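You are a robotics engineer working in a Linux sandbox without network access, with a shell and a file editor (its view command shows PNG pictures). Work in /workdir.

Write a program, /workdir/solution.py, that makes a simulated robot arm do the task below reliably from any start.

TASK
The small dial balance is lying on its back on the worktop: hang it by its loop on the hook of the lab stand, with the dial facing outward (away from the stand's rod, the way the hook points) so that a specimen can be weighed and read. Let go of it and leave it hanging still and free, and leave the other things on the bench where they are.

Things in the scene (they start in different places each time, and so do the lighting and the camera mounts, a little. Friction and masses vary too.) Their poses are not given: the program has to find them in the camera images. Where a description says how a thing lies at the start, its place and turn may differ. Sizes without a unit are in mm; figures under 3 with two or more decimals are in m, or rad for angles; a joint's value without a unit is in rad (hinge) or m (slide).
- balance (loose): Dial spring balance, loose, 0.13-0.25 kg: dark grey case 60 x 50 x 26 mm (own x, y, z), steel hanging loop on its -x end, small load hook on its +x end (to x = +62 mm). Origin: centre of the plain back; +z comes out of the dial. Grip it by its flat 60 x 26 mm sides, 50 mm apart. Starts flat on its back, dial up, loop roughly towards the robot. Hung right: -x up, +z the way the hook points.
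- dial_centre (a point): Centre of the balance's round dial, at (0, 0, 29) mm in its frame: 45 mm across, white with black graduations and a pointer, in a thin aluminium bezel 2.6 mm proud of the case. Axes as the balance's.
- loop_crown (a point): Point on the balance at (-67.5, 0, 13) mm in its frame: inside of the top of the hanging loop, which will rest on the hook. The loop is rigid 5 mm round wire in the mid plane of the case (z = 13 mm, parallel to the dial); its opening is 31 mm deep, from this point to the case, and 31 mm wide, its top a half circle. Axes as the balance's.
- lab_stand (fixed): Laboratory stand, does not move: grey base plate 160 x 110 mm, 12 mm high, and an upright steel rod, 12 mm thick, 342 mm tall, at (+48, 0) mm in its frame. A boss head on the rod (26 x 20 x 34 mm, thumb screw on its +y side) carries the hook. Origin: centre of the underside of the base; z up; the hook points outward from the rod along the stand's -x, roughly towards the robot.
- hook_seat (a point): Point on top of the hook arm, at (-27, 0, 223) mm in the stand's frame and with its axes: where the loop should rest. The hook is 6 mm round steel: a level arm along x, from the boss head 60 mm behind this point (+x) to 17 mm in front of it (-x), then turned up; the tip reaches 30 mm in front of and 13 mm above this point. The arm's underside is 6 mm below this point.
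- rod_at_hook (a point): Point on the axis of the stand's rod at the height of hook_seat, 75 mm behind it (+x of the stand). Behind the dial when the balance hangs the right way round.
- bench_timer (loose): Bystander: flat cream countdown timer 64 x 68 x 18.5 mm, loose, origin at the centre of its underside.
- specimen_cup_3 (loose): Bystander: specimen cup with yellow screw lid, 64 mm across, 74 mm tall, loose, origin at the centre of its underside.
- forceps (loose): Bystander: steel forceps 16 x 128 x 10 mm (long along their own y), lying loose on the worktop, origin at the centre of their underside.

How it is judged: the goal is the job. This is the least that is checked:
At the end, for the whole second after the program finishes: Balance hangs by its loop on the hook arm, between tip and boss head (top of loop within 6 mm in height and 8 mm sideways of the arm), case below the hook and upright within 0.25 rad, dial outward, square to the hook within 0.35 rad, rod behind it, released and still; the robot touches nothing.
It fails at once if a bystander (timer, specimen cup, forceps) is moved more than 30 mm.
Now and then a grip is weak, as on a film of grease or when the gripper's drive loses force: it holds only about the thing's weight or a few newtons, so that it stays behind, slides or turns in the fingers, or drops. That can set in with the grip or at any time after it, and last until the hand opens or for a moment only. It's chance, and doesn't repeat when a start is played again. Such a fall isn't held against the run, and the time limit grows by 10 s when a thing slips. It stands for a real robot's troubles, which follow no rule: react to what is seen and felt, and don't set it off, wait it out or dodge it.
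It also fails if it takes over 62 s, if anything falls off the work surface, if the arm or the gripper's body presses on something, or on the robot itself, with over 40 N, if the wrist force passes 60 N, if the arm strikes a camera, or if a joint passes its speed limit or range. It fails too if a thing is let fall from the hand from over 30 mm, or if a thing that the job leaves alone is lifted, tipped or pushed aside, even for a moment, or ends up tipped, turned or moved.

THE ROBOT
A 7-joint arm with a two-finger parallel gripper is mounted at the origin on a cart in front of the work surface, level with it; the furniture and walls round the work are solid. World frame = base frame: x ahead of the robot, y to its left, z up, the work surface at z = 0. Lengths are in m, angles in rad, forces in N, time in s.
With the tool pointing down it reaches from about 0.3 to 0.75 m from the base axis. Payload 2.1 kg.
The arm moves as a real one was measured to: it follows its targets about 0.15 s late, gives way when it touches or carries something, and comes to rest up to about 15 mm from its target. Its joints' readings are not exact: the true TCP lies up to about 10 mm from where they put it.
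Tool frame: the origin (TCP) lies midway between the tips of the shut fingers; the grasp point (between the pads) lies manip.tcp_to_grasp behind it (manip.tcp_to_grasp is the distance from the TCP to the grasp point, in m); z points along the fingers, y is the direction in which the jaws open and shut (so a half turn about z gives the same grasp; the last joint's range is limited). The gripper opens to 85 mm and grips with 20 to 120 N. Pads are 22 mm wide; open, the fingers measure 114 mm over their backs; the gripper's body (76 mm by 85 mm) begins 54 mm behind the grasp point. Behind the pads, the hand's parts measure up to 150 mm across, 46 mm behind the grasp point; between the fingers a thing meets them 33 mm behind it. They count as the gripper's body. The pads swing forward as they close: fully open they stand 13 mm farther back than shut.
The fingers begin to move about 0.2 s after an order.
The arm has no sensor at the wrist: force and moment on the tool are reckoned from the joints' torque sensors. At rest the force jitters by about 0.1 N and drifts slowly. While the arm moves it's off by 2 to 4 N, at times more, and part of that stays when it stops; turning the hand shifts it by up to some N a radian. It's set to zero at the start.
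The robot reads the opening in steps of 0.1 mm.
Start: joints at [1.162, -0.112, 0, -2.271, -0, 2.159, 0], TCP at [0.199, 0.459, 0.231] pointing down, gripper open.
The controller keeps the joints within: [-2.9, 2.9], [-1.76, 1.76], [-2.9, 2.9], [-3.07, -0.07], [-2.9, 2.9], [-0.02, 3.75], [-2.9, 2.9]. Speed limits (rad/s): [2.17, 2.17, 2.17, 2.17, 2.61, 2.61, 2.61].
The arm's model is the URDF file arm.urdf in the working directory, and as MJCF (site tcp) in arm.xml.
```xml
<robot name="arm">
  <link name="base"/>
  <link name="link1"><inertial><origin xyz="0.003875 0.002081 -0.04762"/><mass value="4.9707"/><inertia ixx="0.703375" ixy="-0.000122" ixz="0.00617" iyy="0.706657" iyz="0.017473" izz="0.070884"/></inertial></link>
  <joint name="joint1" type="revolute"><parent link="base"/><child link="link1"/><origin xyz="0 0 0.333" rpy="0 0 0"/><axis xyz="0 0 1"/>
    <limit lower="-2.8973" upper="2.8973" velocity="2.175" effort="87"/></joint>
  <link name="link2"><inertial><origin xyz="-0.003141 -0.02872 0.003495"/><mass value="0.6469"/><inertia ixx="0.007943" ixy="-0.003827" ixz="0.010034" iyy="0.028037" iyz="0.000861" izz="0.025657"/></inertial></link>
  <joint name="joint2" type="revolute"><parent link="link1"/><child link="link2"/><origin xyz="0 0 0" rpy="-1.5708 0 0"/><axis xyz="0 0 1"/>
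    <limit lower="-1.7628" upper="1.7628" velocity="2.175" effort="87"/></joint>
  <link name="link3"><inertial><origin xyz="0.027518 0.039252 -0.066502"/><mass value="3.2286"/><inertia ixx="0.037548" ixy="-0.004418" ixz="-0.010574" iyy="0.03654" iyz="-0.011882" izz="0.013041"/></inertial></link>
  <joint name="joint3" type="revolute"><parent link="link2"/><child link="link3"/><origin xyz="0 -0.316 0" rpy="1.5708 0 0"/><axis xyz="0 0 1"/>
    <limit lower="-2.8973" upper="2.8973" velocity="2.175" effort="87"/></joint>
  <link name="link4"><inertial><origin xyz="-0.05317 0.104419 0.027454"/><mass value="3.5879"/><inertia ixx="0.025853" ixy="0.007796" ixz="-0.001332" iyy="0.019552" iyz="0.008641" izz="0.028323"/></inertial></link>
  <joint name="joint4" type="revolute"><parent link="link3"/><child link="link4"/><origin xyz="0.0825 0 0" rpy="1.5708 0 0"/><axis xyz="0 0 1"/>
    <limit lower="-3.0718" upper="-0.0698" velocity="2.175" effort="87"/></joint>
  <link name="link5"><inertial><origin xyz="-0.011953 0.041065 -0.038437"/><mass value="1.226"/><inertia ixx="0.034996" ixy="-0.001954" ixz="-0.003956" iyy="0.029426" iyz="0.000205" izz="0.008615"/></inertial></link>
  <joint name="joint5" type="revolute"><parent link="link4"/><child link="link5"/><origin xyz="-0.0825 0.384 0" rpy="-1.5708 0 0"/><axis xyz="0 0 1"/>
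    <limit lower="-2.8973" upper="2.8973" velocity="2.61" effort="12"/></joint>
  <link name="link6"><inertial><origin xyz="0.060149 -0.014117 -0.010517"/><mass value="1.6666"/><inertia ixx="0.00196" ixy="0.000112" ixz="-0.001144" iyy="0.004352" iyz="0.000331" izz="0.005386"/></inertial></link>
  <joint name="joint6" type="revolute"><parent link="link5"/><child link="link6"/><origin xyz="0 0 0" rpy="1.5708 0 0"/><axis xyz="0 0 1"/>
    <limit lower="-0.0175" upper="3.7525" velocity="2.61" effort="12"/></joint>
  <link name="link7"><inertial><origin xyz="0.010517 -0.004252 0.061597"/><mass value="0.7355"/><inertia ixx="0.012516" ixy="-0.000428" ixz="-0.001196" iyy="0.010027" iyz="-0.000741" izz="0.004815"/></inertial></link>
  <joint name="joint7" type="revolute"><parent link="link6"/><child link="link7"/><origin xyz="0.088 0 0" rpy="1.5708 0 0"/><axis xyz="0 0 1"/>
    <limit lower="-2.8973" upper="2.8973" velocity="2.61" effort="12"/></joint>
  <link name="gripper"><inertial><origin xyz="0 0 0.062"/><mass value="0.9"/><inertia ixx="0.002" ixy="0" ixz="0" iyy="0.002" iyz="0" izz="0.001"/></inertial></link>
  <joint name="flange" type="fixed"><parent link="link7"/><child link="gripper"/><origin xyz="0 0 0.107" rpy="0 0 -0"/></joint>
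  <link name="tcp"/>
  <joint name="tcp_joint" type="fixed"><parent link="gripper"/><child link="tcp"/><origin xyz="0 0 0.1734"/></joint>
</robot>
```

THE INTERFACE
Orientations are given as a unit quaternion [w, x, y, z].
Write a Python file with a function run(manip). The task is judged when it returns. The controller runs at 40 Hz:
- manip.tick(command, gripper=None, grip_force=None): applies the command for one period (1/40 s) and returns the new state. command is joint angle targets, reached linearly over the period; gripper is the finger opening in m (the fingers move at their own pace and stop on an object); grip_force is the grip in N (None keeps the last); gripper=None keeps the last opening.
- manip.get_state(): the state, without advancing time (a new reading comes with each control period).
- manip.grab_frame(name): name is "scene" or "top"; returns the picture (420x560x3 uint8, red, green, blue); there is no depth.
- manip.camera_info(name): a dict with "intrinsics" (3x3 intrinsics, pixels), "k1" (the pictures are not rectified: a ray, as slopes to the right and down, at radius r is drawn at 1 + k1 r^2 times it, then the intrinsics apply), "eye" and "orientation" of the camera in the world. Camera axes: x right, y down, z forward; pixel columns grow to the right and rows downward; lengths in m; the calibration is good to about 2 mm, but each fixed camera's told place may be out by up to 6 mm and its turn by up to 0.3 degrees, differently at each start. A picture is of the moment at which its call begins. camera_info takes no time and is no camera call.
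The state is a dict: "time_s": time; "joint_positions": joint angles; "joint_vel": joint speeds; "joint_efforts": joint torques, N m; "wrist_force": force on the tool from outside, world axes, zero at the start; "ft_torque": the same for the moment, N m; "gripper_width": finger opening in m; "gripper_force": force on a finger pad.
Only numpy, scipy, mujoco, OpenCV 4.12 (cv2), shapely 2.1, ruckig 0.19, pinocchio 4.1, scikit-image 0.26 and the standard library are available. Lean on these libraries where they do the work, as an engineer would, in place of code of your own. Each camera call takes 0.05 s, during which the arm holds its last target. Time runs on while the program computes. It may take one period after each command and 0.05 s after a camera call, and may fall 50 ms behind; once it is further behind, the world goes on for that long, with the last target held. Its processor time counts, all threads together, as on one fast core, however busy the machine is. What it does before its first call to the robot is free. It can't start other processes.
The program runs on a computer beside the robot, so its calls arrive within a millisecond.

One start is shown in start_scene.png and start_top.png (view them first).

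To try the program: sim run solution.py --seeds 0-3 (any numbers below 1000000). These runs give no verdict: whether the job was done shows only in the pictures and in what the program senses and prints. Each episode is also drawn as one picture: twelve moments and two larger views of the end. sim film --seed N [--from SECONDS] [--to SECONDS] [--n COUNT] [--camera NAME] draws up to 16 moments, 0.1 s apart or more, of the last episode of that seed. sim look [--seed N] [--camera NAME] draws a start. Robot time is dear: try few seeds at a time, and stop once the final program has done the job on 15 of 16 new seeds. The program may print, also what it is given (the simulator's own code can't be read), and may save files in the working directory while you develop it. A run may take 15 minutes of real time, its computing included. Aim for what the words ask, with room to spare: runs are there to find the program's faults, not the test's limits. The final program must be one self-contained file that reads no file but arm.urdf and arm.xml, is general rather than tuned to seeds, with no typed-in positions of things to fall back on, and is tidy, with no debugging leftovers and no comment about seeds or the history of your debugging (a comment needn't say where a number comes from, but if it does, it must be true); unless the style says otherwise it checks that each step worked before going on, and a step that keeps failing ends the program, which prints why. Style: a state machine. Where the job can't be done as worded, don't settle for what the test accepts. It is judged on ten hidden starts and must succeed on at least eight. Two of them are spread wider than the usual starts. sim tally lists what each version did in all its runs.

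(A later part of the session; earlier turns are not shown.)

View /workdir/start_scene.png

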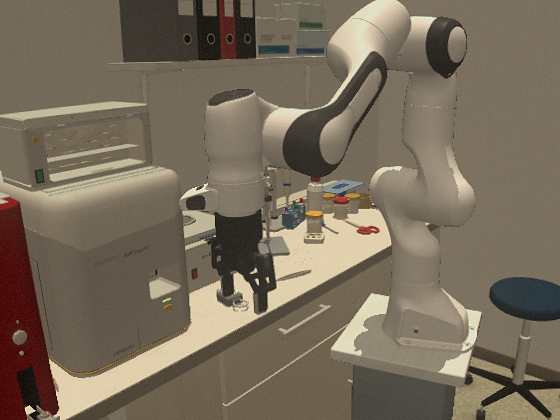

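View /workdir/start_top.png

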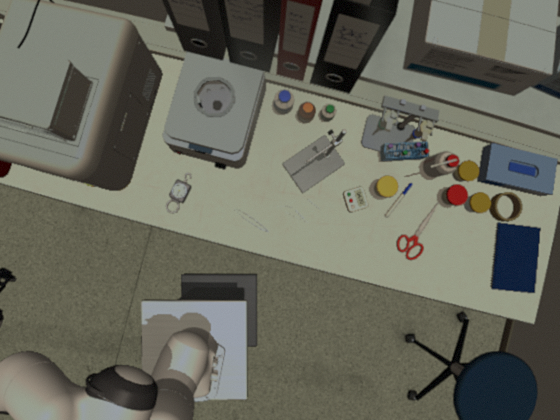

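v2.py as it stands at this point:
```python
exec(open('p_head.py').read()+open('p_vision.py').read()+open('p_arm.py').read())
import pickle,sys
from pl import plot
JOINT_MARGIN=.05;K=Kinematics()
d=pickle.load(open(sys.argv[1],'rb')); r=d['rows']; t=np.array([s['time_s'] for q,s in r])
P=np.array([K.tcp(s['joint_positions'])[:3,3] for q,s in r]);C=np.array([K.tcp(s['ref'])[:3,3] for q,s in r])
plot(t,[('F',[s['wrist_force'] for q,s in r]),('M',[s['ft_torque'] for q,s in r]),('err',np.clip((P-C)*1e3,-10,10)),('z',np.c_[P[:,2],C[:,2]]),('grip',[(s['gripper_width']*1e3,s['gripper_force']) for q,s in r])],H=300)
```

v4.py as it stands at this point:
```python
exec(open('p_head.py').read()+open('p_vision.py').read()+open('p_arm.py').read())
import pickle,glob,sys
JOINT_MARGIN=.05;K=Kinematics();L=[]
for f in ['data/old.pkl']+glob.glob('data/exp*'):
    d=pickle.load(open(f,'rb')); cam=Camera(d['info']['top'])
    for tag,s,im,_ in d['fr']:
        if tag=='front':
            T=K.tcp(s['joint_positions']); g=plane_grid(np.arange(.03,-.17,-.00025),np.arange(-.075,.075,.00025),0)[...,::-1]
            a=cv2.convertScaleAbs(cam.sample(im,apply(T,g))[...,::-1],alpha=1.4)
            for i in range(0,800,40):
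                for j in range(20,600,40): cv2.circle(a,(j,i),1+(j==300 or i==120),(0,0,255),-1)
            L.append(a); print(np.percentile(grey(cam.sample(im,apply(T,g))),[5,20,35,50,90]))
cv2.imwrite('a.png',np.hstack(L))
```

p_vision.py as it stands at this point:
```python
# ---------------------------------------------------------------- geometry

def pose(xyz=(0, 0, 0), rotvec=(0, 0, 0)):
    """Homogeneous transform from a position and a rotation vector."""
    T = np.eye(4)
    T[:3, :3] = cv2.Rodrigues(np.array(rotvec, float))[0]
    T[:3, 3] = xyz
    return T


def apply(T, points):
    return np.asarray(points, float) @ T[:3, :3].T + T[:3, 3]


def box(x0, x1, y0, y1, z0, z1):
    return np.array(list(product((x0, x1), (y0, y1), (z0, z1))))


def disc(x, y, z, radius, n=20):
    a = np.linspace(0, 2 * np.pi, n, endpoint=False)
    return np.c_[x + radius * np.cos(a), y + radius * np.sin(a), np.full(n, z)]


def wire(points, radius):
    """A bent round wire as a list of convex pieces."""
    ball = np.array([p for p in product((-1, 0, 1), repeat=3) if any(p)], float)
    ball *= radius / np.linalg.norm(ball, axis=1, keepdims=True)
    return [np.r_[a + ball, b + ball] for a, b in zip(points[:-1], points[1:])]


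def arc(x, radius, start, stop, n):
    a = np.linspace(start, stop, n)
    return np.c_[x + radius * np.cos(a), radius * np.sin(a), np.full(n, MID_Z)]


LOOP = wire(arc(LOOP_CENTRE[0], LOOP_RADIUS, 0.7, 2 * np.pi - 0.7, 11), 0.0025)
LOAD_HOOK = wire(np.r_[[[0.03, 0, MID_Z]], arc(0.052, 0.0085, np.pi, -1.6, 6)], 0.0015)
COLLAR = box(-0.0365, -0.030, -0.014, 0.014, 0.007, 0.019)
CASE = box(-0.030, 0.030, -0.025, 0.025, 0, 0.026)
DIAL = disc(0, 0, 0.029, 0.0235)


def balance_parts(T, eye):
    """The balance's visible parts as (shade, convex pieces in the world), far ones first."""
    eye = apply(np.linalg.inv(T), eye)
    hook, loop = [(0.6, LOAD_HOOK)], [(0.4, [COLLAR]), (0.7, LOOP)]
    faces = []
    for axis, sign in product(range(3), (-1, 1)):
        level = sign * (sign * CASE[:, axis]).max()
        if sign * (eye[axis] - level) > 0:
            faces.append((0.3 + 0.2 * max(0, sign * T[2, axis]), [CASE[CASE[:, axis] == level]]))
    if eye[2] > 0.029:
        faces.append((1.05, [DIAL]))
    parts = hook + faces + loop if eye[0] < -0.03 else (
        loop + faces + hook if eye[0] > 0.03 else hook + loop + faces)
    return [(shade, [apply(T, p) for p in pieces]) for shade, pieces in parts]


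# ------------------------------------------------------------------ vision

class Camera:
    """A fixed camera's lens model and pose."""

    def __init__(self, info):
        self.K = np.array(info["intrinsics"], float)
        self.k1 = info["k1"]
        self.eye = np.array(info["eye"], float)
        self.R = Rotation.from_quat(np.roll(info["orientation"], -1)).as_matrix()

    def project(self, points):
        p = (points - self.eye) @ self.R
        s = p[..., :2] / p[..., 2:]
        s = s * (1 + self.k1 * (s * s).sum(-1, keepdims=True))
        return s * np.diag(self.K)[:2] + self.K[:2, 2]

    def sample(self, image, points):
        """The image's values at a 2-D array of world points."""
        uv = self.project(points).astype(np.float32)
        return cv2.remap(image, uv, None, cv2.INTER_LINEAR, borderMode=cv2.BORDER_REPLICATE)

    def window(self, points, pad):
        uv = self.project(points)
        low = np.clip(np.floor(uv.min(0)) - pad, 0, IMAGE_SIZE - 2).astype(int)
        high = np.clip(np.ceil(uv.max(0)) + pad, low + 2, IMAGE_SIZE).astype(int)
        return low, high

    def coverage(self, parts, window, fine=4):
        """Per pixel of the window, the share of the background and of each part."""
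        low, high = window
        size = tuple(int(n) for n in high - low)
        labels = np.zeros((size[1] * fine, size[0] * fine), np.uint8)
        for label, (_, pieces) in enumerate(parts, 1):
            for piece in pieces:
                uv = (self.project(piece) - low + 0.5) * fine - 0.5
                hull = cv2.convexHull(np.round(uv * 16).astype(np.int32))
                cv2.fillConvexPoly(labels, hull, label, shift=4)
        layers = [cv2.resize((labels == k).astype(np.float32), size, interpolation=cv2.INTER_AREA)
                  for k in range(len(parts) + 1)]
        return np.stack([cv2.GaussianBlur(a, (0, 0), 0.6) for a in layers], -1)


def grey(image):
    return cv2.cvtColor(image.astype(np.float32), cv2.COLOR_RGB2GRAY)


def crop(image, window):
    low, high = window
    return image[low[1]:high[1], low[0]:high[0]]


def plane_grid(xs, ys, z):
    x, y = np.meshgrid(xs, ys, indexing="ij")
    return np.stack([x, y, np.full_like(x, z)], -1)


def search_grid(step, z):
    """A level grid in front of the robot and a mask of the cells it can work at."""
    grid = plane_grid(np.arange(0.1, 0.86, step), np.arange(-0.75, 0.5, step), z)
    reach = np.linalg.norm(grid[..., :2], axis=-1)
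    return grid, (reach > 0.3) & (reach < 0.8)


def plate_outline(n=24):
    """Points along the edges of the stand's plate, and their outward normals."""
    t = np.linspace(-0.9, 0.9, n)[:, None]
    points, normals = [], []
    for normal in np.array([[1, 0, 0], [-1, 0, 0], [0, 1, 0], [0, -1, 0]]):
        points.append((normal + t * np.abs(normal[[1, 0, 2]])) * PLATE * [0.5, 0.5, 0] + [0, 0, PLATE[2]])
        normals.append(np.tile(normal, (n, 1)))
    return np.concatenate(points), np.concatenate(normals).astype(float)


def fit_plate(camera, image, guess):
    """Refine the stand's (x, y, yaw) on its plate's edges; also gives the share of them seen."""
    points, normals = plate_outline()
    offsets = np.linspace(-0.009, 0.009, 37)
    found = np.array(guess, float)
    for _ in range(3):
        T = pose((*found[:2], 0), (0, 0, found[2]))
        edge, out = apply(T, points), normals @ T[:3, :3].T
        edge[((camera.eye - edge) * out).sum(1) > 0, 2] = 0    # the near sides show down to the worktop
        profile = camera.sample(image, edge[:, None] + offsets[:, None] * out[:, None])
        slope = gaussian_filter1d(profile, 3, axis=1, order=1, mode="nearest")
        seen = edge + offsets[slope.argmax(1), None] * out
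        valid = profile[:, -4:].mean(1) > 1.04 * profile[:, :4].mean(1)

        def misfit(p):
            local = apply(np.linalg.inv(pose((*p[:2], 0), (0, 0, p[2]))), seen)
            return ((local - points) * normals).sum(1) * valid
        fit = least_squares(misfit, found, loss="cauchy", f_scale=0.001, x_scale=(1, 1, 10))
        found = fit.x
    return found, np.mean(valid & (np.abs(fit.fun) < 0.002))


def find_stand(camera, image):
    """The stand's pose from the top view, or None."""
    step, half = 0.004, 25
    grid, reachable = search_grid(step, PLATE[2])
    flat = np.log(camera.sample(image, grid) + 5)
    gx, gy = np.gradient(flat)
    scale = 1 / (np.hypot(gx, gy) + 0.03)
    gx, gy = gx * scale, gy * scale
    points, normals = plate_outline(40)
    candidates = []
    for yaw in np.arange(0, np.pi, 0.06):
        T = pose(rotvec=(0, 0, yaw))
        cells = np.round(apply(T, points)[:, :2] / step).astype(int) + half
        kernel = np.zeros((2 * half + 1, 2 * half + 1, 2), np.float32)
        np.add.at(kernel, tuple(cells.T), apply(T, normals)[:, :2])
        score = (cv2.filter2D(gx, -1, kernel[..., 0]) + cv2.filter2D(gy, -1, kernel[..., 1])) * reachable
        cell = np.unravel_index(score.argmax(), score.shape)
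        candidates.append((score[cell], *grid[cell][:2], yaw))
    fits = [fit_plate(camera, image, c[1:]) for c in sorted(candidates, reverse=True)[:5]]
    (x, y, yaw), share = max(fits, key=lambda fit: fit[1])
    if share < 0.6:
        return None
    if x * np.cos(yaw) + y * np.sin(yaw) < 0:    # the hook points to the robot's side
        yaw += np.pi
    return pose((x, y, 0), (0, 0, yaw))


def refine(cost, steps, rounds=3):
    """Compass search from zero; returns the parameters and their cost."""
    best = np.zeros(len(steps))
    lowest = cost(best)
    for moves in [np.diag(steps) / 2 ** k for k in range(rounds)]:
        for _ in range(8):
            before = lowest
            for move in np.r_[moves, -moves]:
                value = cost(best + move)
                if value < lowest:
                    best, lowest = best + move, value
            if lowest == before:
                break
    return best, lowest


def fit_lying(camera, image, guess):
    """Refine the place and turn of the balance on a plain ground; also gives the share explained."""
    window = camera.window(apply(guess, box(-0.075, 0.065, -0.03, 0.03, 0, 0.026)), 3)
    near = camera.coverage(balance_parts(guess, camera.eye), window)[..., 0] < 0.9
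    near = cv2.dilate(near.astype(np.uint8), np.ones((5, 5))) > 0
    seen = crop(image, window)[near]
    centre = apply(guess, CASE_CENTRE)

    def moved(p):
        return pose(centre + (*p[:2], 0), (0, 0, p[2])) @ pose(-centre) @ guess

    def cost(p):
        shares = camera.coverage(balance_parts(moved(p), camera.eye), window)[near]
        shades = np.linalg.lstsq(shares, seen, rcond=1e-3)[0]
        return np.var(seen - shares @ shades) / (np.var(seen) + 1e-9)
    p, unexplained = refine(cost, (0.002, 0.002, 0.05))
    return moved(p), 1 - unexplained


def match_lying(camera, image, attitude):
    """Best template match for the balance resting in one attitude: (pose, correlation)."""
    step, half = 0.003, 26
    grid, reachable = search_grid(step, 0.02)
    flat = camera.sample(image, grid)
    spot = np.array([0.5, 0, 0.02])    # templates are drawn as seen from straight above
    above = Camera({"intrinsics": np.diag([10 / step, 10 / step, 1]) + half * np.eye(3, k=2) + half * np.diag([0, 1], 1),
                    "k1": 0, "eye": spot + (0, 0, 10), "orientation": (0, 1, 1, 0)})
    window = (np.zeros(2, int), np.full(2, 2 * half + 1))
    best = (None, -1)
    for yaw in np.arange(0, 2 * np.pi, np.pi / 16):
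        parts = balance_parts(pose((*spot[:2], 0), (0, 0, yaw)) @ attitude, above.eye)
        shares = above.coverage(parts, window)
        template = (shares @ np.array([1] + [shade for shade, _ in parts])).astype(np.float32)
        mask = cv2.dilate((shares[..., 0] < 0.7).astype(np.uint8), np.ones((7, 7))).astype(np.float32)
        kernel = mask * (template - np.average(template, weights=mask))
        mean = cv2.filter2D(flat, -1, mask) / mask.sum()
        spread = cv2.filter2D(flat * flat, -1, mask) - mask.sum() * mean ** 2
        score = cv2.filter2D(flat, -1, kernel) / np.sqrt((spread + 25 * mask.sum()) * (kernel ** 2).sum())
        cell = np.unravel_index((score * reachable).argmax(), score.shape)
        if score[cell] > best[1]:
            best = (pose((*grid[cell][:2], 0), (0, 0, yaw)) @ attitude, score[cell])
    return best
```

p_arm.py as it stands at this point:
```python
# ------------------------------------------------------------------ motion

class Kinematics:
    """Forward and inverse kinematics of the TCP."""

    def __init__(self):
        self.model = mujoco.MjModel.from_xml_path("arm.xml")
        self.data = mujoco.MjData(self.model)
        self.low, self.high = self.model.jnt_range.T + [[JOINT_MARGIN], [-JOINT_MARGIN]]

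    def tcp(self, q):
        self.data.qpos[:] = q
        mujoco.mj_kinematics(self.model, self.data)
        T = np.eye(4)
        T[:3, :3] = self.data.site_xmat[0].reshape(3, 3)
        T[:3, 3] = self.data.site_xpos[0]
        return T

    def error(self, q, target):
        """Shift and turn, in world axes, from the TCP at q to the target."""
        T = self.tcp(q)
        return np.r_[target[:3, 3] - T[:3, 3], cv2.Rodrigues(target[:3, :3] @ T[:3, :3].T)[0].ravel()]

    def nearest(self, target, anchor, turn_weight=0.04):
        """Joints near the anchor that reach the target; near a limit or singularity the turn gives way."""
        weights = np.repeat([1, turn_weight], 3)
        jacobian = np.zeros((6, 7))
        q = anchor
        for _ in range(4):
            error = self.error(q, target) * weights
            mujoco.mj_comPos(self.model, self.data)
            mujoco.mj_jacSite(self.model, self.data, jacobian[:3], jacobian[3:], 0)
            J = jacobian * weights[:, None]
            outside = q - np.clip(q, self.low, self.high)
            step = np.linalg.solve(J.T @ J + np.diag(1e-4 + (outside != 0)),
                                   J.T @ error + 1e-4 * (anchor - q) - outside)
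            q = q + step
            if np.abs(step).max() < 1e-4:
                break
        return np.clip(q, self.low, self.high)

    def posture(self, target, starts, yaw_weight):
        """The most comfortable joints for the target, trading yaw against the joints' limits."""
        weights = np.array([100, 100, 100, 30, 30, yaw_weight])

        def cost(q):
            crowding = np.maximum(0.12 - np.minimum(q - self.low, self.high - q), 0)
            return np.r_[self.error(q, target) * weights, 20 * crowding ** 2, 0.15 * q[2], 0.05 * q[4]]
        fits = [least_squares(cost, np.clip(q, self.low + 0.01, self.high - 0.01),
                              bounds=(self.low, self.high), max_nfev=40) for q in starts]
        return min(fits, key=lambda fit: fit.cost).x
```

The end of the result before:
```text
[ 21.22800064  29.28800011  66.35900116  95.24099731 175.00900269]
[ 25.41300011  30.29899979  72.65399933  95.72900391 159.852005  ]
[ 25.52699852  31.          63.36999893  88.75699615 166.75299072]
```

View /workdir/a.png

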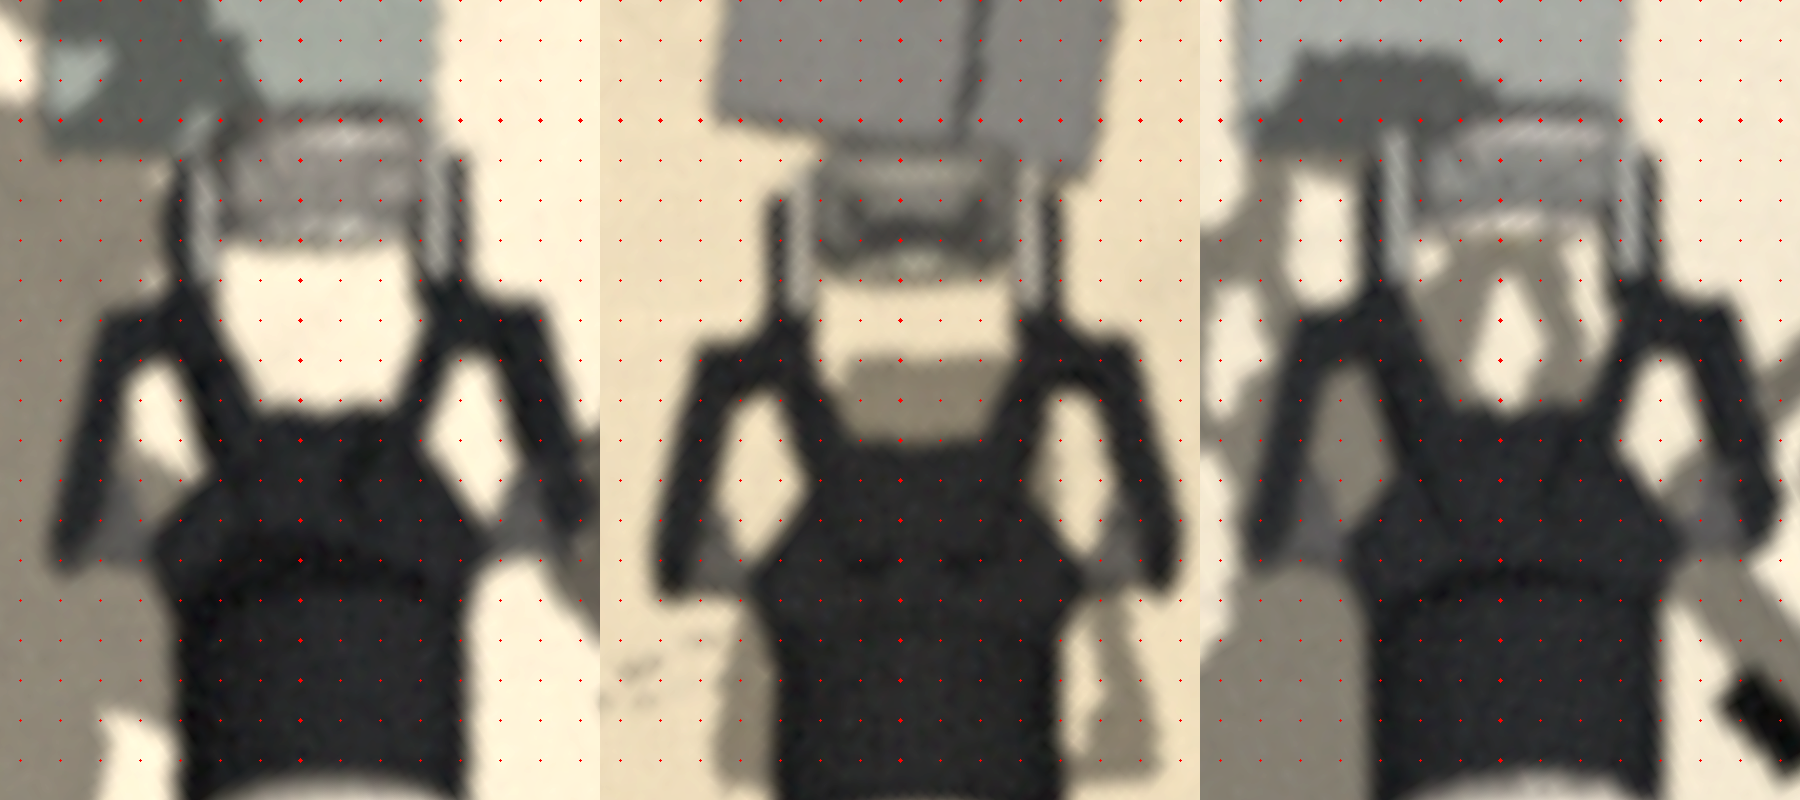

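```bash
cd /workdir; cat > v5.py <<'E'
exec(open('p_head.py').read()+open('p_vision.py').read())
import pickle
d=pickle.load(open('data/exp_0.546.pkl','rb')); fr=[f for f in d['fr'] if f[0]=='end'][0]
L=[]
for n,im,(u,v) in (('top',d['fr'][0][2],(160,70)),('scene',fr[3],(150,170))):
    cam=Camera(d['info'][n]); a=cv2.resize(cv2.convertScaleAbs(im[v:v+130,u:u+130,::-1],alpha=1.3),None,fx=7,fy=7,interpolation=cv2.INTER_CUBIC)
    for x,y in((.585,-.155),(.64,.075)):
      for z in np.arange(0,.161,.02):
        p=(cam.project(np.array([x,y,z]))-(u,v)+.5)*7; cv2.circle(a,(int(p[0]),int(p[1])),2,(0,0,255),-1)
    L.append(a)
cv2.imwrite('a.png',np.hstack(L))
E
python3 v5.py
```

View /workdir/a.png

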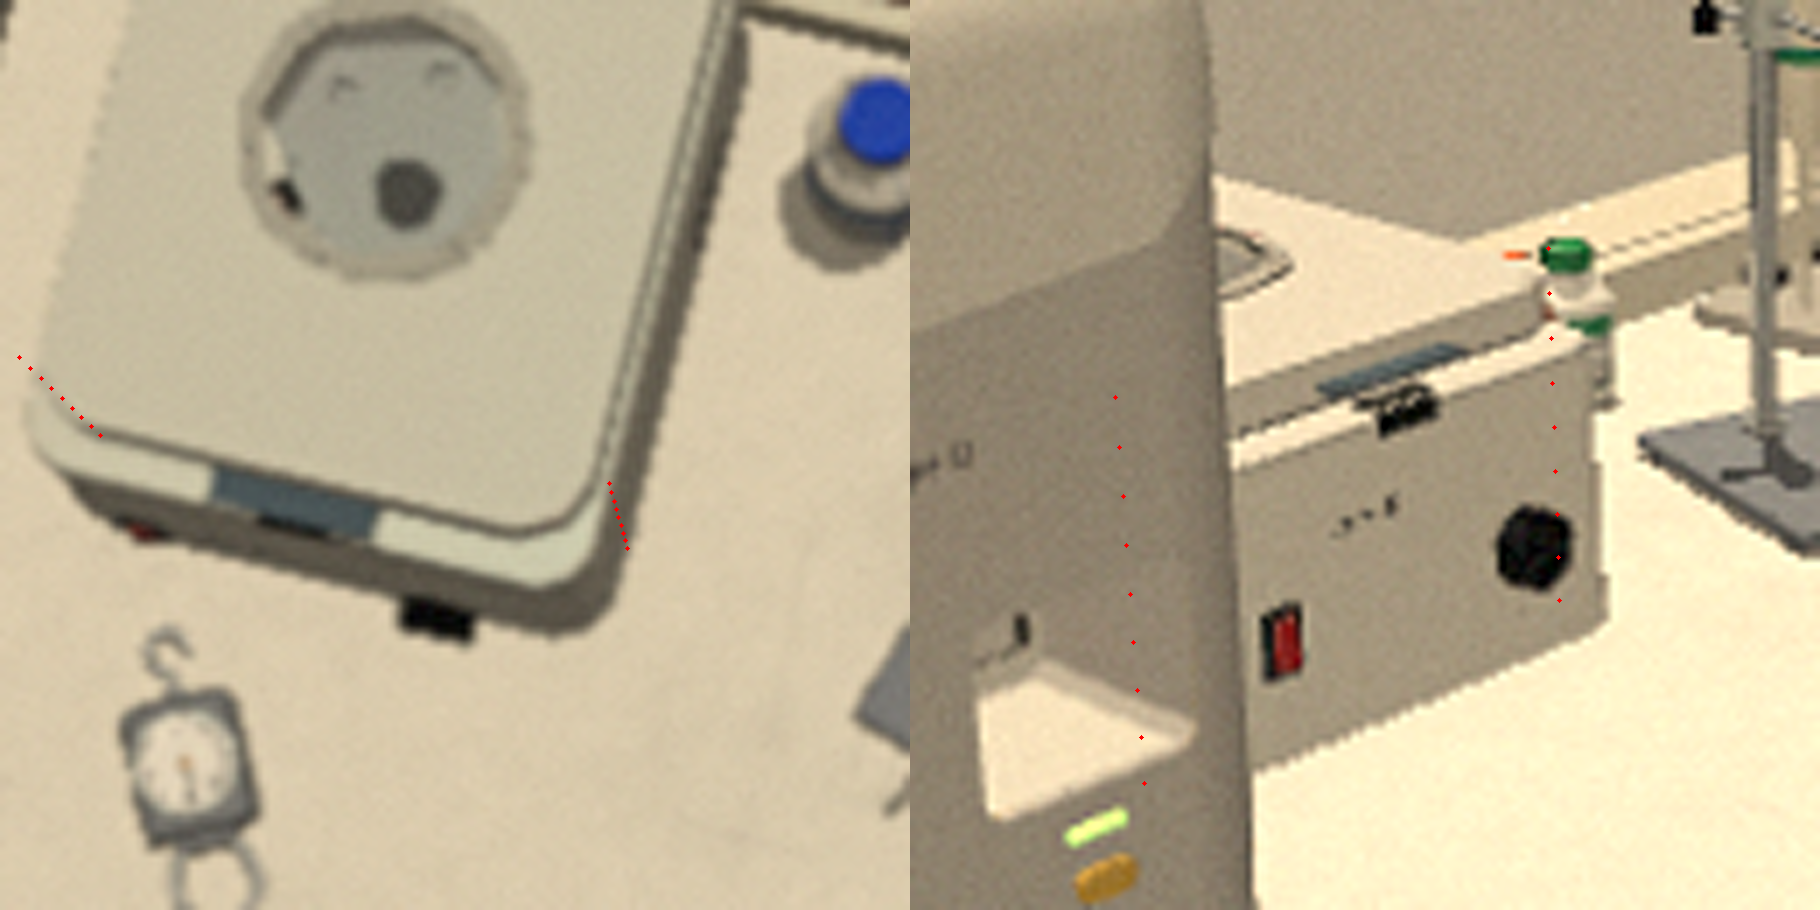

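```bash
cd /workdir; cat > v6.py <<'E'
exec(open('p_head.py').read()+open('p_vision.py').read())
import pickle,glob
for f in ['data/old.pkl']+glob.glob('data/exp*'):
    d=pickle.load(open(f,'rb')); cam=Camera(d['info']['top']); w=cam.window(apply(d['S'],SEAT+box(-.02,.02,-.03,.03,-.06,0)),1)
    I=[(s['time_s'],crop(grey(im),w)) for tag,s,im,_ in d['fr'] if tag in('open','back','end')]
    print(f,[(round(b[0],1),round(float(np.std(a[1]-b[1])),1),int(np.abs(a[1]-b[1]).max())) for a,b in zip(I,I[1:])])
E
python3 v6.py
```

```text
data/old.pkl [(29.6, 21.7, 111), (30.0, 2.2, 27), (30.4, 1.5, 5), (30.8, 1.5, 5), (31.2, 1.5, 5), (31.6, 1.5, 4), (32.0, 1.5, 5)]
data/exp_0.546.pkl [(23.3, 2.1, 26), (23.5, 1.6, 7), (23.7, 1.7, 5), (23.9, 1.7, 6), (24.1, 1.7, 6), (24.3, 1.6, 5), (24.5, 1.6, 7), (24.7, 1.6, 5), (24.9, 1.7, 5)]
data/exp_0.589.pkl [(22.3, 16.0, 116), (22.5, 2.0, 22), (22.7, 1.9, 22), (22.9, 1.7, 17), (23.1, 1.9, 18), (23.3, 2.0, 20), (23.5, 1.8, 20), (23.7, 1.6, 4), (23.9, 1.5, 7)]
```

```bash
cd /workdir; cat > p_head.py <<'E'
"""Hang the dial balance by its loop on the lab stand's hook, dial outward.

The top camera finds the balance and the stand. The hand takes the balance by its sides, leaning a
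little towards the loop, and rolls it upright in front of the hook. There the camera measures the
hand's true place, and a light touch of the loop under the hook arm measures its true height. The
loop is then threaded, lowered until the hook carries it, and let go. Job is the state machine.
"""
from collections import Counter, deque
from itertools import product

import cv2
import mujoco
import numpy as np
import ruckig
from scipy.ndimage import gaussian_filter1d
from scipy.optimize import least_squares
from scipy.spatial.transform import Rotation

cv2.setNumThreads(1)

PERIOD = 1 / 40
TIME_LIMIT = 62.0
IMAGE_SIZE = np.array([560, 420])
UP = np.array([0.0, 0.0, 1.0])

# The balance, in its own frame.
MID_Z = 0.013
CASE_CENTRE = np.array([0, 0, MID_Z])
LOOP_CENTRE = np.array([-0.052, 0, MID_Z])
LOOP_RADIUS = 0.018          # to the middle of the wire

# The stand, in its own frame.
PLATE = np.array([0.160, 0.110, 0.012])
SEAT = np.array([-0.027, 0, 0.223])

# Places of the loop's centre along the hook (x) and in height (z), from the seat.
CLEAR_X = -0.058             # in front of the hook's tip
REST_X = 0.004
TIP_Z = 0.007                # the tip passes through the opening
ARM_Z = 0.0                  # the arm passes through the opening
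HUNG_Z = -0.0155             # the loop's crown rests on the arm
UNDER_Z = -0.0265            # the loop's top touches the arm's underside

# The hand.
OPEN = 0.085
GRIP_FORCE = 70.0
LEAN = 0.35                  # of the hand towards the loop; keeps the wrist in range at the hook
PAD_RISE = 0.0125            # from touching the ground open to closing with the pads just clear of it
# Half of the black hand's outline while it holds the balance, (y, z) in the tool frame, mm.
HAND_OUTLINE = np.array([(0, -73), (17, -73), (26, -43), (32, -40), (32, -11), (36.5, -11), (36.5, -45),
                         (54.5, -49), (65.5, -105), (62, -111), (56, -102), (46, -62), (39.5, -59),
                         (33, -65), (28, -84), (42, -106), (36, -120), (36, -135), (0, -135)])

# The arm.
JOINT_MARGIN = 0.05
JOINT_SPEED = 1.6
LAG_TICKS = 7
KNOCK_FORCE = 22.0
TOUCH_FORCE = 5.0
TOUCH_MOMENT = 0.35


E
python3 - <<'E'
s=open('p_vision.py').read()
s=s.replace('''def box(''','''def inverse(T):
    return np.linalg.inv(T)


def heading(vector):
    return np.arctan2(vector[1], vector[0])


def box(''',1).replace("apply(np.linalg.inv(","apply(inverse(")
s+='''
def find_hand(camera, image, tcp):
    """World shift from where the joints put the hand to where the top view shows it, or None."""
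    slack = 28    # mm
    ys, zs = np.arange(-74, 75), np.arange(-130, -5)
    template = np.ones((len(zs), len(ys)), np.float32)
    outline = np.r_[HAND_OUTLINE, HAND_OUTLINE[::-1] * (-1, 1)] - (ys[0], zs[0])
    cv2.fillPoly(template, [np.round(outline * 16).astype(np.int32)], 0, shift=4)
    template = cv2.GaussianBlur(template, (0, 0), 2)
    grid = plane_grid(np.arange(zs[0] - slack, zs[-1] + slack + 1) / 1000,
                      np.arange(ys[0] - slack, ys[-1] + slack + 1) / 1000, 0)[..., ::-1]
    view = camera.sample(image, apply(tcp, grid))
    view = np.minimum(view, 2.3 * np.percentile(view, 8))    # shadows and ground count alike
    _, score, _, cell = cv2.minMaxLoc(cv2.matchTemplate(view, template, cv2.TM_CCOEFF_NORMED))
    if score < 0.6:
        return None
    seen = apply(tcp, np.array([0, cell[0] - slack, cell[1] - slack]) / 1000)
    ray = seen - camera.eye
    return seen + ray * (tcp[2, 3] - seen[2]) / ray[2] - tcp[:3, 3]


'''
open('p_vision.py','w').write(s)
s=open('p_arm.py').read()
s=s.replace('''    def posture(''','''    def line(self, q, target):
        """Joint path that takes the TCP straight from its pose at q to the target."""
        start, error = self.tcp(q), self.error(q, target)
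        path = [q]
        for s in np.linspace(0, 1, 3 + int(np.linalg.norm(error[:3]) / 0.006))[1:]:
            T = pose(start[:3, 3] + s * error[:3], s * error[3:]) @ pose(-start[:3, 3]) @ start
            path.append(self.nearest(T, path[-1]))
        return path

    def curve(self, q0, q1, via):
        """Joint path between two postures on which the TCP bows towards a point."""
        p0, p1 = self.tcp(q0)[:3, 3], self.tcp(q1)[:3, 3]
        path = []
        for s in np.linspace(0, 1, 40):
            point = (1 - s) ** 2 * p0 + 2 * s * (1 - s) * via + s ** 2 * p1
            path.append(self.nearest(pose(point), q0 + s * (q1 - q0), turn_weight=0))
        return path

    def posture(''')
s+='''
class Dropped(Exception):
    """The fingers have closed on nothing."""


class Knocked(Exception):
    """The hand has met something where it should move freely."""


class Arm:
    """Follows joint paths with an outer loop against friction, and watches grip and force."""

    def __init__(self, manip, kinematics):
        self.manip, self.kin = manip, kinematics
        self.state = manip.get_state()
        self.goal = np.array(self.state["joint_positions"])
        self.past_goals = deque([self.goal] * (LAG_TICKS + 1), LAG_TICKS + 1)
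        self.wrenches = deque([np.zeros(6)], 8)
        self.trim = np.zeros(7)
        self.opening = OPEN
        self.holding = False

    def tcp(self):
        return self.kin.tcp(self.state["joint_positions"])

    def wrench(self, ticks=8):
        """Force and moment on the tool, averaged over the last ticks."""
        return np.mean(list(self.wrenches)[-ticks:], axis=0)

    def tick(self, goal, trimming=True):
        error = self.past_goals[0] - self.state["joint_positions"]
        self.past_goals.append(goal)
        self.goal = goal
        if trimming:
            self.trim = np.clip(self.trim + 0.08 * error, -0.045, 0.045)
        slack = JOINT_MARGIN - 0.01
        command = np.clip(goal + self.trim + 0.4 * error, self.kin.low - slack, self.kin.high + slack)
        self.state = self.manip.tick(command, self.opening, GRIP_FORCE)
        self.wrenches.append(np.r_[self.state["wrist_force"], self.state["ft_torque"]])
        if self.holding and self.state["gripper_width"] < 0.015:
            self.holding = False
            raise Dropped

    def wait(self, seconds, trimming=True):
        for _ in range(round(seconds / PERIOD)):
            self.tick(self.goal, trimming)

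    def halt(self):
        """Make the place where the arm is now its goal."""
        self.goal = np.array(self.state["joint_positions"])
        self.past_goals.extend([self.goal] * (LAG_TICKS + 1))

    def follow(self, path, speed, until=None):
        """Move along a joint path; halt and return True if until(change of wrench) comes true."""
        path = np.array(path)
        points = np.array([self.kin.tcp(q)[:3, 3] for q in path])
        steps = np.maximum(np.linalg.norm(np.diff(points, axis=0), axis=1) / speed,
                           np.abs(np.diff(path, axis=0)).max(axis=1) / JOINT_SPEED)
        clock = np.r_[0, np.cumsum(steps + 1e-6)]
        request, profile = ruckig.InputParameter(1), ruckig.Trajectory(1)
        request.current_position, request.target_position = [0], [clock[-1]]
        request.max_velocity, request.max_acceleration, request.max_jerk = [1], [2.5], [12]
        ruckig.Ruckig(1).calculate(request, profile)
        before = self.wrench()
        for t in np.arange(PERIOD, profile.duration + LAG_TICKS * PERIOD, PERIOD):
            along = profile.at_time(min(t, profile.duration))[0][0]
            self.tick(np.array([np.interp(along, clock, joint) for joint in path.T]))
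            change = self.wrench(2) - before
            if until and until(change):
                self.halt()
                return True
            if np.linalg.norm(change[:3]) > KNOCK_FORCE:
                self.halt()
                raise Knocked
        return False

    def move(self, targets, speed, until=None):
        """Straight moves of the TCP through the target poses."""
        path = [self.goal]
        for target in targets:
            path += self.kin.line(path[-1], target)[1:]
        return self.follow(path, speed, until)

    def shift(self, vector, speed, until=None):
        return self.move([pose(vector) @ self.kin.tcp(self.goal)], speed, until)

    def travel(self, q, radius, height, speed):
        """Change posture, the TCP bowing in to the given distance from the base and height."""
        middle = self.kin.tcp(self.goal)[:3, 3] + self.kin.tcp(q)[:3, 3]
        via = np.r_[radius * middle[:2] / np.linalg.norm(middle[:2]), height]
        self.follow(self.kin.curve(self.goal, q, via), speed)

    def fingers(self, opening):
        self.holding = False
        self.opening = opening
        self.wait(0.65, trimming=False)


'''
open('p_arm.py','w').write(s)
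E
cat > p_job.py <<'E'
# --------------------------------------------------------------------- job

ON_BACK = pose()
ON_FACE = pose((0, 0, 0.029), (np.pi, 0, 0))
ON_SIDES = [pose((0, sign * MID_Z, 0.025), (sign * np.pi / 2, 0, 0)) for sign in (1, -1)]
UPRIGHT = pose(rotvec=np.pi * np.array([1, 0, -1]) / np.sqrt(2)) @ pose(-LOOP_CENTRE)


def hand_over(lean, height):
    """TCP over the origin, jaws along y, leaning towards -x, the pads' overlap centred."""
    return pose((0.012 * np.tan(lean), 0, height), (0, -lean, 0)) @ pose(rotvec=(np.pi, 0, 0))


HANGING_GRIP = hand_over(LEAN, 0.003)    # the TCP in the balance's frame


def pressed_up(change):
    return change[2] > TOUCH_FORCE


class Failed(Exception):
    """The job cannot go on."""


class Job:
    """Each state is a method that checks its own result and returns the next state."""

    MAX_VISITS = 4

    def __init__(self, manip, kinematics):
        self.manip, self.kin = manip, kinematics
        self.arm = Arm(manip, kinematics)
        self.camera = Camera(manip.camera_info("top"))
        self.stand = None
        self.empty_hook = None       # picture of the stand with nothing on it
        self.free_spot = None        # where the balance first lay
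        self.lying = None            # the balance's pose on the worktop
        self.grip = None             # the TCP in the balance's frame
        self.hang_turn = None        # the balance's attitude at the hook
        self.correction = np.zeros(3)    # from the loop's true place to where the joints put it
        self.at_stand = False

    def run(self):
        visits = Counter()
        state = self.look
        while state:
            visits[state] += 1
            if visits[state] > self.MAX_VISITS:
                raise Failed(f"step '{state.__name__}' keeps failing")
            print(f"{self.arm.state['time_s']:5.1f} s  {state.__name__}")
            try:
                state = state()
            except Dropped:
                print("the balance slipped out of the fingers")
                state = self.release if self.at_stand else self.park
            except Knocked:
                raise Failed(f"the hand met an obstacle in step '{state.__name__}'")

    # Helpers

    def picture(self):
        return grey(self.manip.grab_frame("top"))

    def at_hook(self, x, z):
        """TCP pose that puts the loop's centre x along the hook and z above the seat."""
        return pose(apply(self.stand, SEAT + (x, 0, z)) + self.correction) @ self.hang_turn @ self.grip

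    def loop_place(self):
        """Where the loop's centre is now, from the seat in the stand's axes."""
        centre = apply(self.arm.tcp() @ inverse(self.grip), LOOP_CENTRE) - self.correction
        return apply(inverse(self.stand), centre) - SEAT

    def lifted_by_hook(self, change):
        """Moment from an upward push on the held balance; it is much less noisy than the force."""
        return -change[3:] @ self.stand[:3, 1]

    def blocked(self, change):
        return np.linalg.norm(change[:3]) > 7 or np.linalg.norm(change[3:]) > 1.2

    def posture_over(self, target):
        bearing = heading(target[:3, 3])
        roll = np.angle(np.exp(1j * (bearing - heading(np.cross(UP, target[:3, 1])))))
        starts = [(bearing, 0.2, 0, -2.4, 0, 2.7, roll)]
        starts += [(bearing, 0.2, 0, -2.4, bend, 2.7, roll - bend) for bend in (-1, 1)]
        q = self.kin.posture(target, np.array(starts), yaw_weight=30)
        return q if np.abs(self.kin.error(q, target)).max() < 0.02 else None

    def clearance(self, tcp):
        """Gap between the stand's rod and hook, and the hand and wrist coming down to a pose."""
        steel = apply(self.stand, np.r_[np.linspace((0.048, 0, 0.02), (0.048, 0, 0.342), 17),
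                                        np.linspace((-0.057, 0, 0.23), (0.048, 0, 0.22), 7)])
        balls = [(0, y, -0.03, 0.02) for y in (-0.045, 0.045)] + [(0, y, -0.08, 0.03) for y in (-0.045, 0.045)]
        balls += [(0, 0, -0.12, 0.045), (0, 0, -0.16, 0.045), (0.04, 0.04, -0.2, 0.035)]
        balls = np.array(balls + [(0, 0, -z, 0.06) for z in (0.21, 0.26, 0.31, 0.36)])
        return min((np.linalg.norm(apply(tcp, balls[:, :3])[:, None] + h * UP - steel, axis=-1)
                    - balls[:, 3:]).min() for h in (0, 0.035, 0.07))

    def choose_grip(self):
        """(grip, posture): the grip for hanging if it fits, else one to lay the balance right."""
        options = []
        on_back = self.lying[2, 2] > 0.5
        for lean, half_turn in product((0, 0.3, -0.3, 0.6, -0.6), (0, np.pi)):
            spin = pose(rotvec=(0, 0, half_turn))
            if on_back:
                options.append(hand_over(lean, 0.003) @ spin)
            else:
                side = ON_SIDES[int(self.lying[2, 1] < 0)]
                options.append(inverse(side) @ hand_over(lean, 0.022) @ spin)

        def merit(grip):
            tcp = self.lying @ grip
            wrist = apply(tcp, (0, 0, -0.28))
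            facing = np.cos(heading(tcp[:3, 0]) - heading(tcp[:3, 3]))
            return (min(self.clearance(tcp), 0.03) - max(np.linalg.norm(wrist[:2]) - 0.55, 0)
                    - 0.02 * tcp[2, 2] + 0.002 * facing - 0.02)
        options.sort(key=merit, reverse=True)
        if on_back and np.linalg.norm(apply(self.lying @ HANGING_GRIP, (0, 0, -0.28))[:2]) < 0.6:
            options.insert(0, HANGING_GRIP)
        for grip in options:
            if self.clearance(self.lying @ grip) > 0.012:
                q = self.posture_over(self.lying @ grip)
                if q is not None:
                    return grip, q
        raise Failed("the hand cannot reach the balance where it lies")

    def come_down(self, q, stop_above, bow_radius, speed):
        """Travel to above a posture, then straight down to just short of it."""
        near = self.kin.line(q, pose(stop_above * UP) @ self.kin.tcp(q))[-1]
        descent = self.kin.line(near, pose(0.07 * UP) @ self.kin.tcp(q))[::-1]
        self.arm.travel(descent[0], bow_radius, 0.2, speed)
        self.arm.wait(0.2)
        return descent

    # States

    def look(self):
        image = self.picture()
        if self.stand is None:
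            self.stand, self.empty_hook = find_stand(self.camera, image), image
            if self.stand is None:
                print("the stand is not in sight")
                return self.look
        self.lying = find_balance(self.camera, image, self.free_spot is not None)
        if self.lying is None:
            print("the balance is not in sight")
            return self.look
        if self.lying[2, 2] < -0.5:
            raise Failed("the balance lies on its dial, and the program cannot turn it over")
        if self.free_spot is None:
            self.free_spot = self.lying
        return self.grasp

    def grasp(self):
        self.grip, q = self.choose_grip()
        on_back = self.lying[2, 2] > 0.5
        self.arm.opening = OPEN if on_back else 0.06
        descent = self.come_down(q, 0.012 if on_back else 0.006, 0.28, 0.35)
        touched = self.arm.follow(descent, 0.09, lambda change: change[2] > 2 * TOUCH_FORCE)
        if touched and self.arm.tcp()[2, 3] > self.kin.tcp(q)[2, 3] + 0.02:
            print("the fingers landed on something")
            return self.park
        if on_back:
            if not touched and not self.arm.shift(-0.04 * UP, 0.022, pressed_up):
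                print("the fingers did not find the worktop")
                return self.park
            self.arm.shift(PAD_RISE * UP, 0.03)
        self.arm.wait(0.3)
        self.arm.fingers(0.0)
        width = self.arm.state["gripper_width"]
        if abs(width - (0.049 if on_back else 0.028)) > 0.005 or self.arm.state["gripper_force"] < 20:
            print(f"poor grip: {1000 * width:.0f} mm, {self.arm.state['gripper_force']:.0f} N")
            return self.park
        self.arm.holding = True
        self.arm.shift(0.06 * UP, 0.1)
        return self.carry if self.grip is HANGING_GRIP else self.lay_down

    def lay_down(self):
        """Put the balance on its back where it first lay; from its side it is tipped over."""
        target = self.free_spot
        if self.lying[2, 2] < 0.5:
            sign = np.sign(self.lying[2, 1])
            edge = np.array([0, -sign * 0.025, 0])
            target = target @ pose(edge, (sign * 0.85, 0, 0)) @ pose(-edge)
        q = self.posture_over(target @ self.grip)
        if q is None:
            raise Failed("the hand cannot lay the balance down")
        self.arm.follow(self.come_down(q, 0.014, 0.44, 0.3), 0.09)
        if not self.arm.shift(-0.045 * UP, 0.022, pressed_up):
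            raise Failed("the balance did not reach the worktop")
        self.arm.shift(0.003 * UP, 0.03)
        self.arm.fingers(self.arm.state["gripper_width"] + 0.022)
        self.arm.shift(-0.04 * self.arm.tcp()[:3, 2], 0.06)
        return self.park

    def park(self):
        """Open the hand and take it out of the camera's way."""
        self.arm.fingers(OPEN)
        self.arm.shift(max(0.1 - self.arm.tcp()[2, 3], 0) * UP, 0.15)
        self.arm.travel(np.array([0.45, -0.5, 0, -2.7, 0, 2.2, 0]), 0.36, 0.24, 0.4)
        return self.look

    def carry(self):
        """Roll the balance upright on the way to the front of the hook."""
        self.correction = np.zeros(3)
        self.hang_turn = pose(rotvec=heading(self.stand[:3, 0]) * UP) @ UPRIGHT
        bearing = heading(self.stand[:3, 3])
        starts = np.array([(bearing, 0.2, 0, -2.5, flip, 2.3, 0) for flip in (-2.5, 2.5)])
        q = self.kin.posture(self.at_hook(REST_X, HUNG_Z), starts, yaw_weight=2)
        error = self.kin.error(q, self.at_hook(REST_X, HUNG_Z))
        if np.abs(error[:3]).max() > 0.003 or np.linalg.norm(error[3:]) > 0.2:
            raise Failed("the hook is out of the arm's reach")
        self.hang_turn = pose(rotvec=-error[3:]) @ self.hang_turn
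        self.arm.travel(self.kin.line(q, self.at_hook(CLEAR_X - 0.012, 0))[-1], 0.42, 0.16, 0.3)
        self.at_stand = True
        return self.align

    def align(self):
        """Measure by camera how far the hand is from where the joints put it."""
        self.arm.wait(0.35)
        tcp, image = self.arm.tcp(), self.picture()
        shift = find_hand(self.camera, image, tcp)
        if shift is None:
            print("the hand is not in sight")
            return self.align
        self.correction[:2] = -shift[:2]
        print("DBG shift", (shift @ self.stand[:3, :3] * 1000).round(1))
        return self.feel

    def feel(self):
        """Measure the loop's height by touching the hook arm's underside with its top."""
        low = UNDER_Z - 0.013
        self.arm.move([self.at_hook(CLEAR_X + 0.008, low)], 0.08)
        if self.arm.move([self.at_hook(REST_X, low)], 0.06, self.blocked):
            print("no way in under the hook")
            self.arm.move([self.at_hook(CLEAR_X, low - 0.005)], 0.06)
            self.correction[2] -= 0.012
            return self.feel
        self.arm.wait(0.25)
        if not self.arm.move([self.at_hook(REST_X, low + 0.055)], 0.016,
                             lambda change: self.lifted_by_hook(change) < -TOUCH_MOMENT):
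            print("the loop did not touch the hook")
            self.arm.move([self.at_hook(REST_X, low), self.at_hook(CLEAR_X, low), self.at_hook(CLEAR_X, 0)], 0.06)
            return self.align
        print("DBG under", (self.loop_place() - (0, 0, UNDER_Z)) * 1000)
        self.correction[2] += self.loop_place()[2] - UNDER_Z
        self.arm.move([self.at_hook(REST_X - 0.004, UNDER_Z - 0.008), self.at_hook(CLEAR_X + 0.02, UNDER_Z - 0.004),
                       self.at_hook(CLEAR_X, UNDER_Z + 0.004), self.at_hook(CLEAR_X, TIP_Z)], 0.06)
        return self.thread

    def thread(self):
        self.arm.wait(0.3)
        way = [self.at_hook(-0.03, TIP_Z), self.at_hook(-0.012, ARM_Z), self.at_hook(REST_X, ARM_Z)]
        if self.arm.move(way, 0.03, self.blocked):
            print("the loop caught on the hook", self.loop_place() * 1000)
            self.arm.move([self.at_hook(CLEAR_X, TIP_Z)], 0.04)
            return self.align
        return self.seat

    def seat(self):
        """Lower the loop until the hook carries the balance."""
        self.arm.wait(0.25)
        if self.arm.move([self.at_hook(REST_X, HUNG_Z - 0.012)], 0.014,
                         lambda change: self.lifted_by_hook(change) > TOUCH_MOMENT + 0.1):
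            print("DBG seat", (self.loop_place() - (0, 0, HUNG_Z)) * 1000)
            return self.release
        print("the loop is not on the hook")
        self.arm.move([self.at_hook(CLEAR_X, HUNG_Z - 0.012), self.at_hook(CLEAR_X, 0)], 0.04)
        return self.align

    def release(self):
        self.at_stand = False
        self.arm.halt()
        self.arm.fingers(0.08)
        self.arm.shift(0.06 * self.hang_turn[:3, 2] + 0.015 * UP, 0.07)
        return self.verify

    def verify(self):
        """Watch until the balance hangs still."""
        self.arm.wait(0.3)
        window = self.camera.window(apply(self.stand, SEAT + box(-0.02, 0.03, -0.03, 0.03, -0.09, 0)), 0)
        views = deque(maxlen=8)
        while self.arm.state["time_s"] < TIME_LIMIT - 2:
            image = self.picture()
            views.append(crop(image, window))
            if len(views) == views.maxlen and np.ptp(views, axis=0).max() < 14:
                break
            self.arm.wait(0.125, trimming=False)
        print("done")
        return None


def find_balance(camera, image, may_have_fallen):
    """The pose of the balance lying on the worktop, or None."""
    attitudes = [ON_BACK, ON_FACE, ON_SIDES[0]] if may_have_fallen else [ON_BACK]
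    matches = [match_lying(camera, image, attitude) for attitude in attitudes]
    print("DBG", [(m[0][:2, 3].round(3), round(m[1], 2)) for m in matches])
    guess, score = max(matches, key=lambda match: match[1])
    if score < 0.5:
        return None
    return fit_lying(camera, image, guess)[0]


def run(manip):
    try:
        Job(manip, Kinematics()).run()
    except Failed as reason:
        print("giving up:", reason)
E
cat > p_log.py <<'E'


_run = run
def run(manip):
    import pickle, time, os
    class Log:
        def __init__(s): s.rows=[]; s.fr=[]; s.job=None; s.tcp_to_grasp=manip.tcp_to_grasp
        def get_state(s): return manip.get_state()
        def camera_info(s,n): return manip.camera_info(n)
        def tick(s,q,g=None,f=None):
            st=manip.tick(q,g,f); s.rows.append((np.array(q),dict(st,ref=s.job.arm.past_goals[0]))); return st
        def grab_frame(s,n):
            import sys
            fr=sys._getframe(1); fr=fr.f_back if fr.f_code.co_name=='picture' else fr
            st=manip.get_state(); im=manip.grab_frame(n); s.fr.append((fr.f_code.co_name,st,im,s.job.grip)); return im
    L=Log(); L.job=j=Job(L,Kinematics()); info=manip.camera_info('top')
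    try:
        if 'HOOK' in globals(): HOOK(j)
        j.run()
    except Failed as e: print('giving up:',e)
    finally:
        f='data/r_%.3f_%.3f.pkl'%tuple(j.stand[:2,3]); print(f,'yaw',round(heading(j.stand[:3,0]),2),'bal',j.free_spot[:2,3].round(3),round(heading(j.free_spot[:3,0]),2))
        pickle.dump(dict(info={'top':info},rows=L.rows,fr=L.fr,S=j.stand),open(f,'wb'))
E
cat > mk.sh <<'E'
cat p_head.py p_vision.py p_arm.py p_job.py > solution.py; cat solution.py p_log.py > dev.py
E
sh mk.sh; cat > t1.py <<'E'
from solution import *
import pickle,glob
K=Kinematics(); print(UPRIGHT.round(3),HANGING_GRIP.round(4),K.tcp([0.45, -0.5, 0, -2.7, 0, 2.2, 0]).round(2))
for T in ON_SIDES: print(apply(T,CASE).min(0),apply(T,CASE).max(0))
for f in ['data/old.pkl']+glob.glob('data/exp*'):
    d=pickle.load(open(f,'rb')); cam=Camera(d['info']['top'])
    for tag,s,im,_ in d['fr']:
        if tag in('front','near','in'): print(f,tag,(find_hand(cam,grey(im),K.tcp(s['joint_positions']))@d['S'][:3,:3]*1e3).round(1))
print(d['G'].round(4))
E
python3 t1.py
```

```text
[[ 0.     0.    -1.     0.013]
 [-0.    -1.    -0.    -0.   ]
 [-1.     0.     0.    -0.052]
 [ 0.     0.     0.     1.   ]] [[ 0.9394 -0.      0.3429  0.0044]
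 [ 0.     -1.     -0.      0.    ]
 [ 0.3429  0.     -0.9394  0.003 ]
 [ 0.      0.      0.      1.    ]] [[ 0.9   0.43 -0.    0.33]
 [ 0.43 -0.9   0.    0.16]
 [-0.   -0.   -1.    0.21]
 [ 0.    0.    0.    1.  ]]
[-0.03  -0.013  0.   ] [0.03  0.013 0.05 ]
[-0.03  -0.013  0.   ] [0.03  0.013 0.05 ]
data/old.pkl front [-0.9  4.   0. ]
data/old.pkl near [-0.9  5.   0. ]
data/old.pkl in [-0.9  5.   0. ]
data/exp_0.546.pkl front [-7.5  5.3  0. ]
data/exp_0.546.pkl near [-7.3  5.3  0. ]
data/exp_0.546.pkl in [-8.   5.4  0. ]
data/exp_0.589.pkl front [-0.  3.  0.]
data/exp_0.589.pkl near [-0.9  3.   0. ]
data/exp_0.589.pkl in [0. 3. 0.]
[[ 0.9394  0.      0.3429  0.0036]
 [ 0.     -1.      0.      0.    ]
 [ 0.3429  0.     -0.9394  0.0031]
 [ 0.      0.      0.      1.    ]]
```

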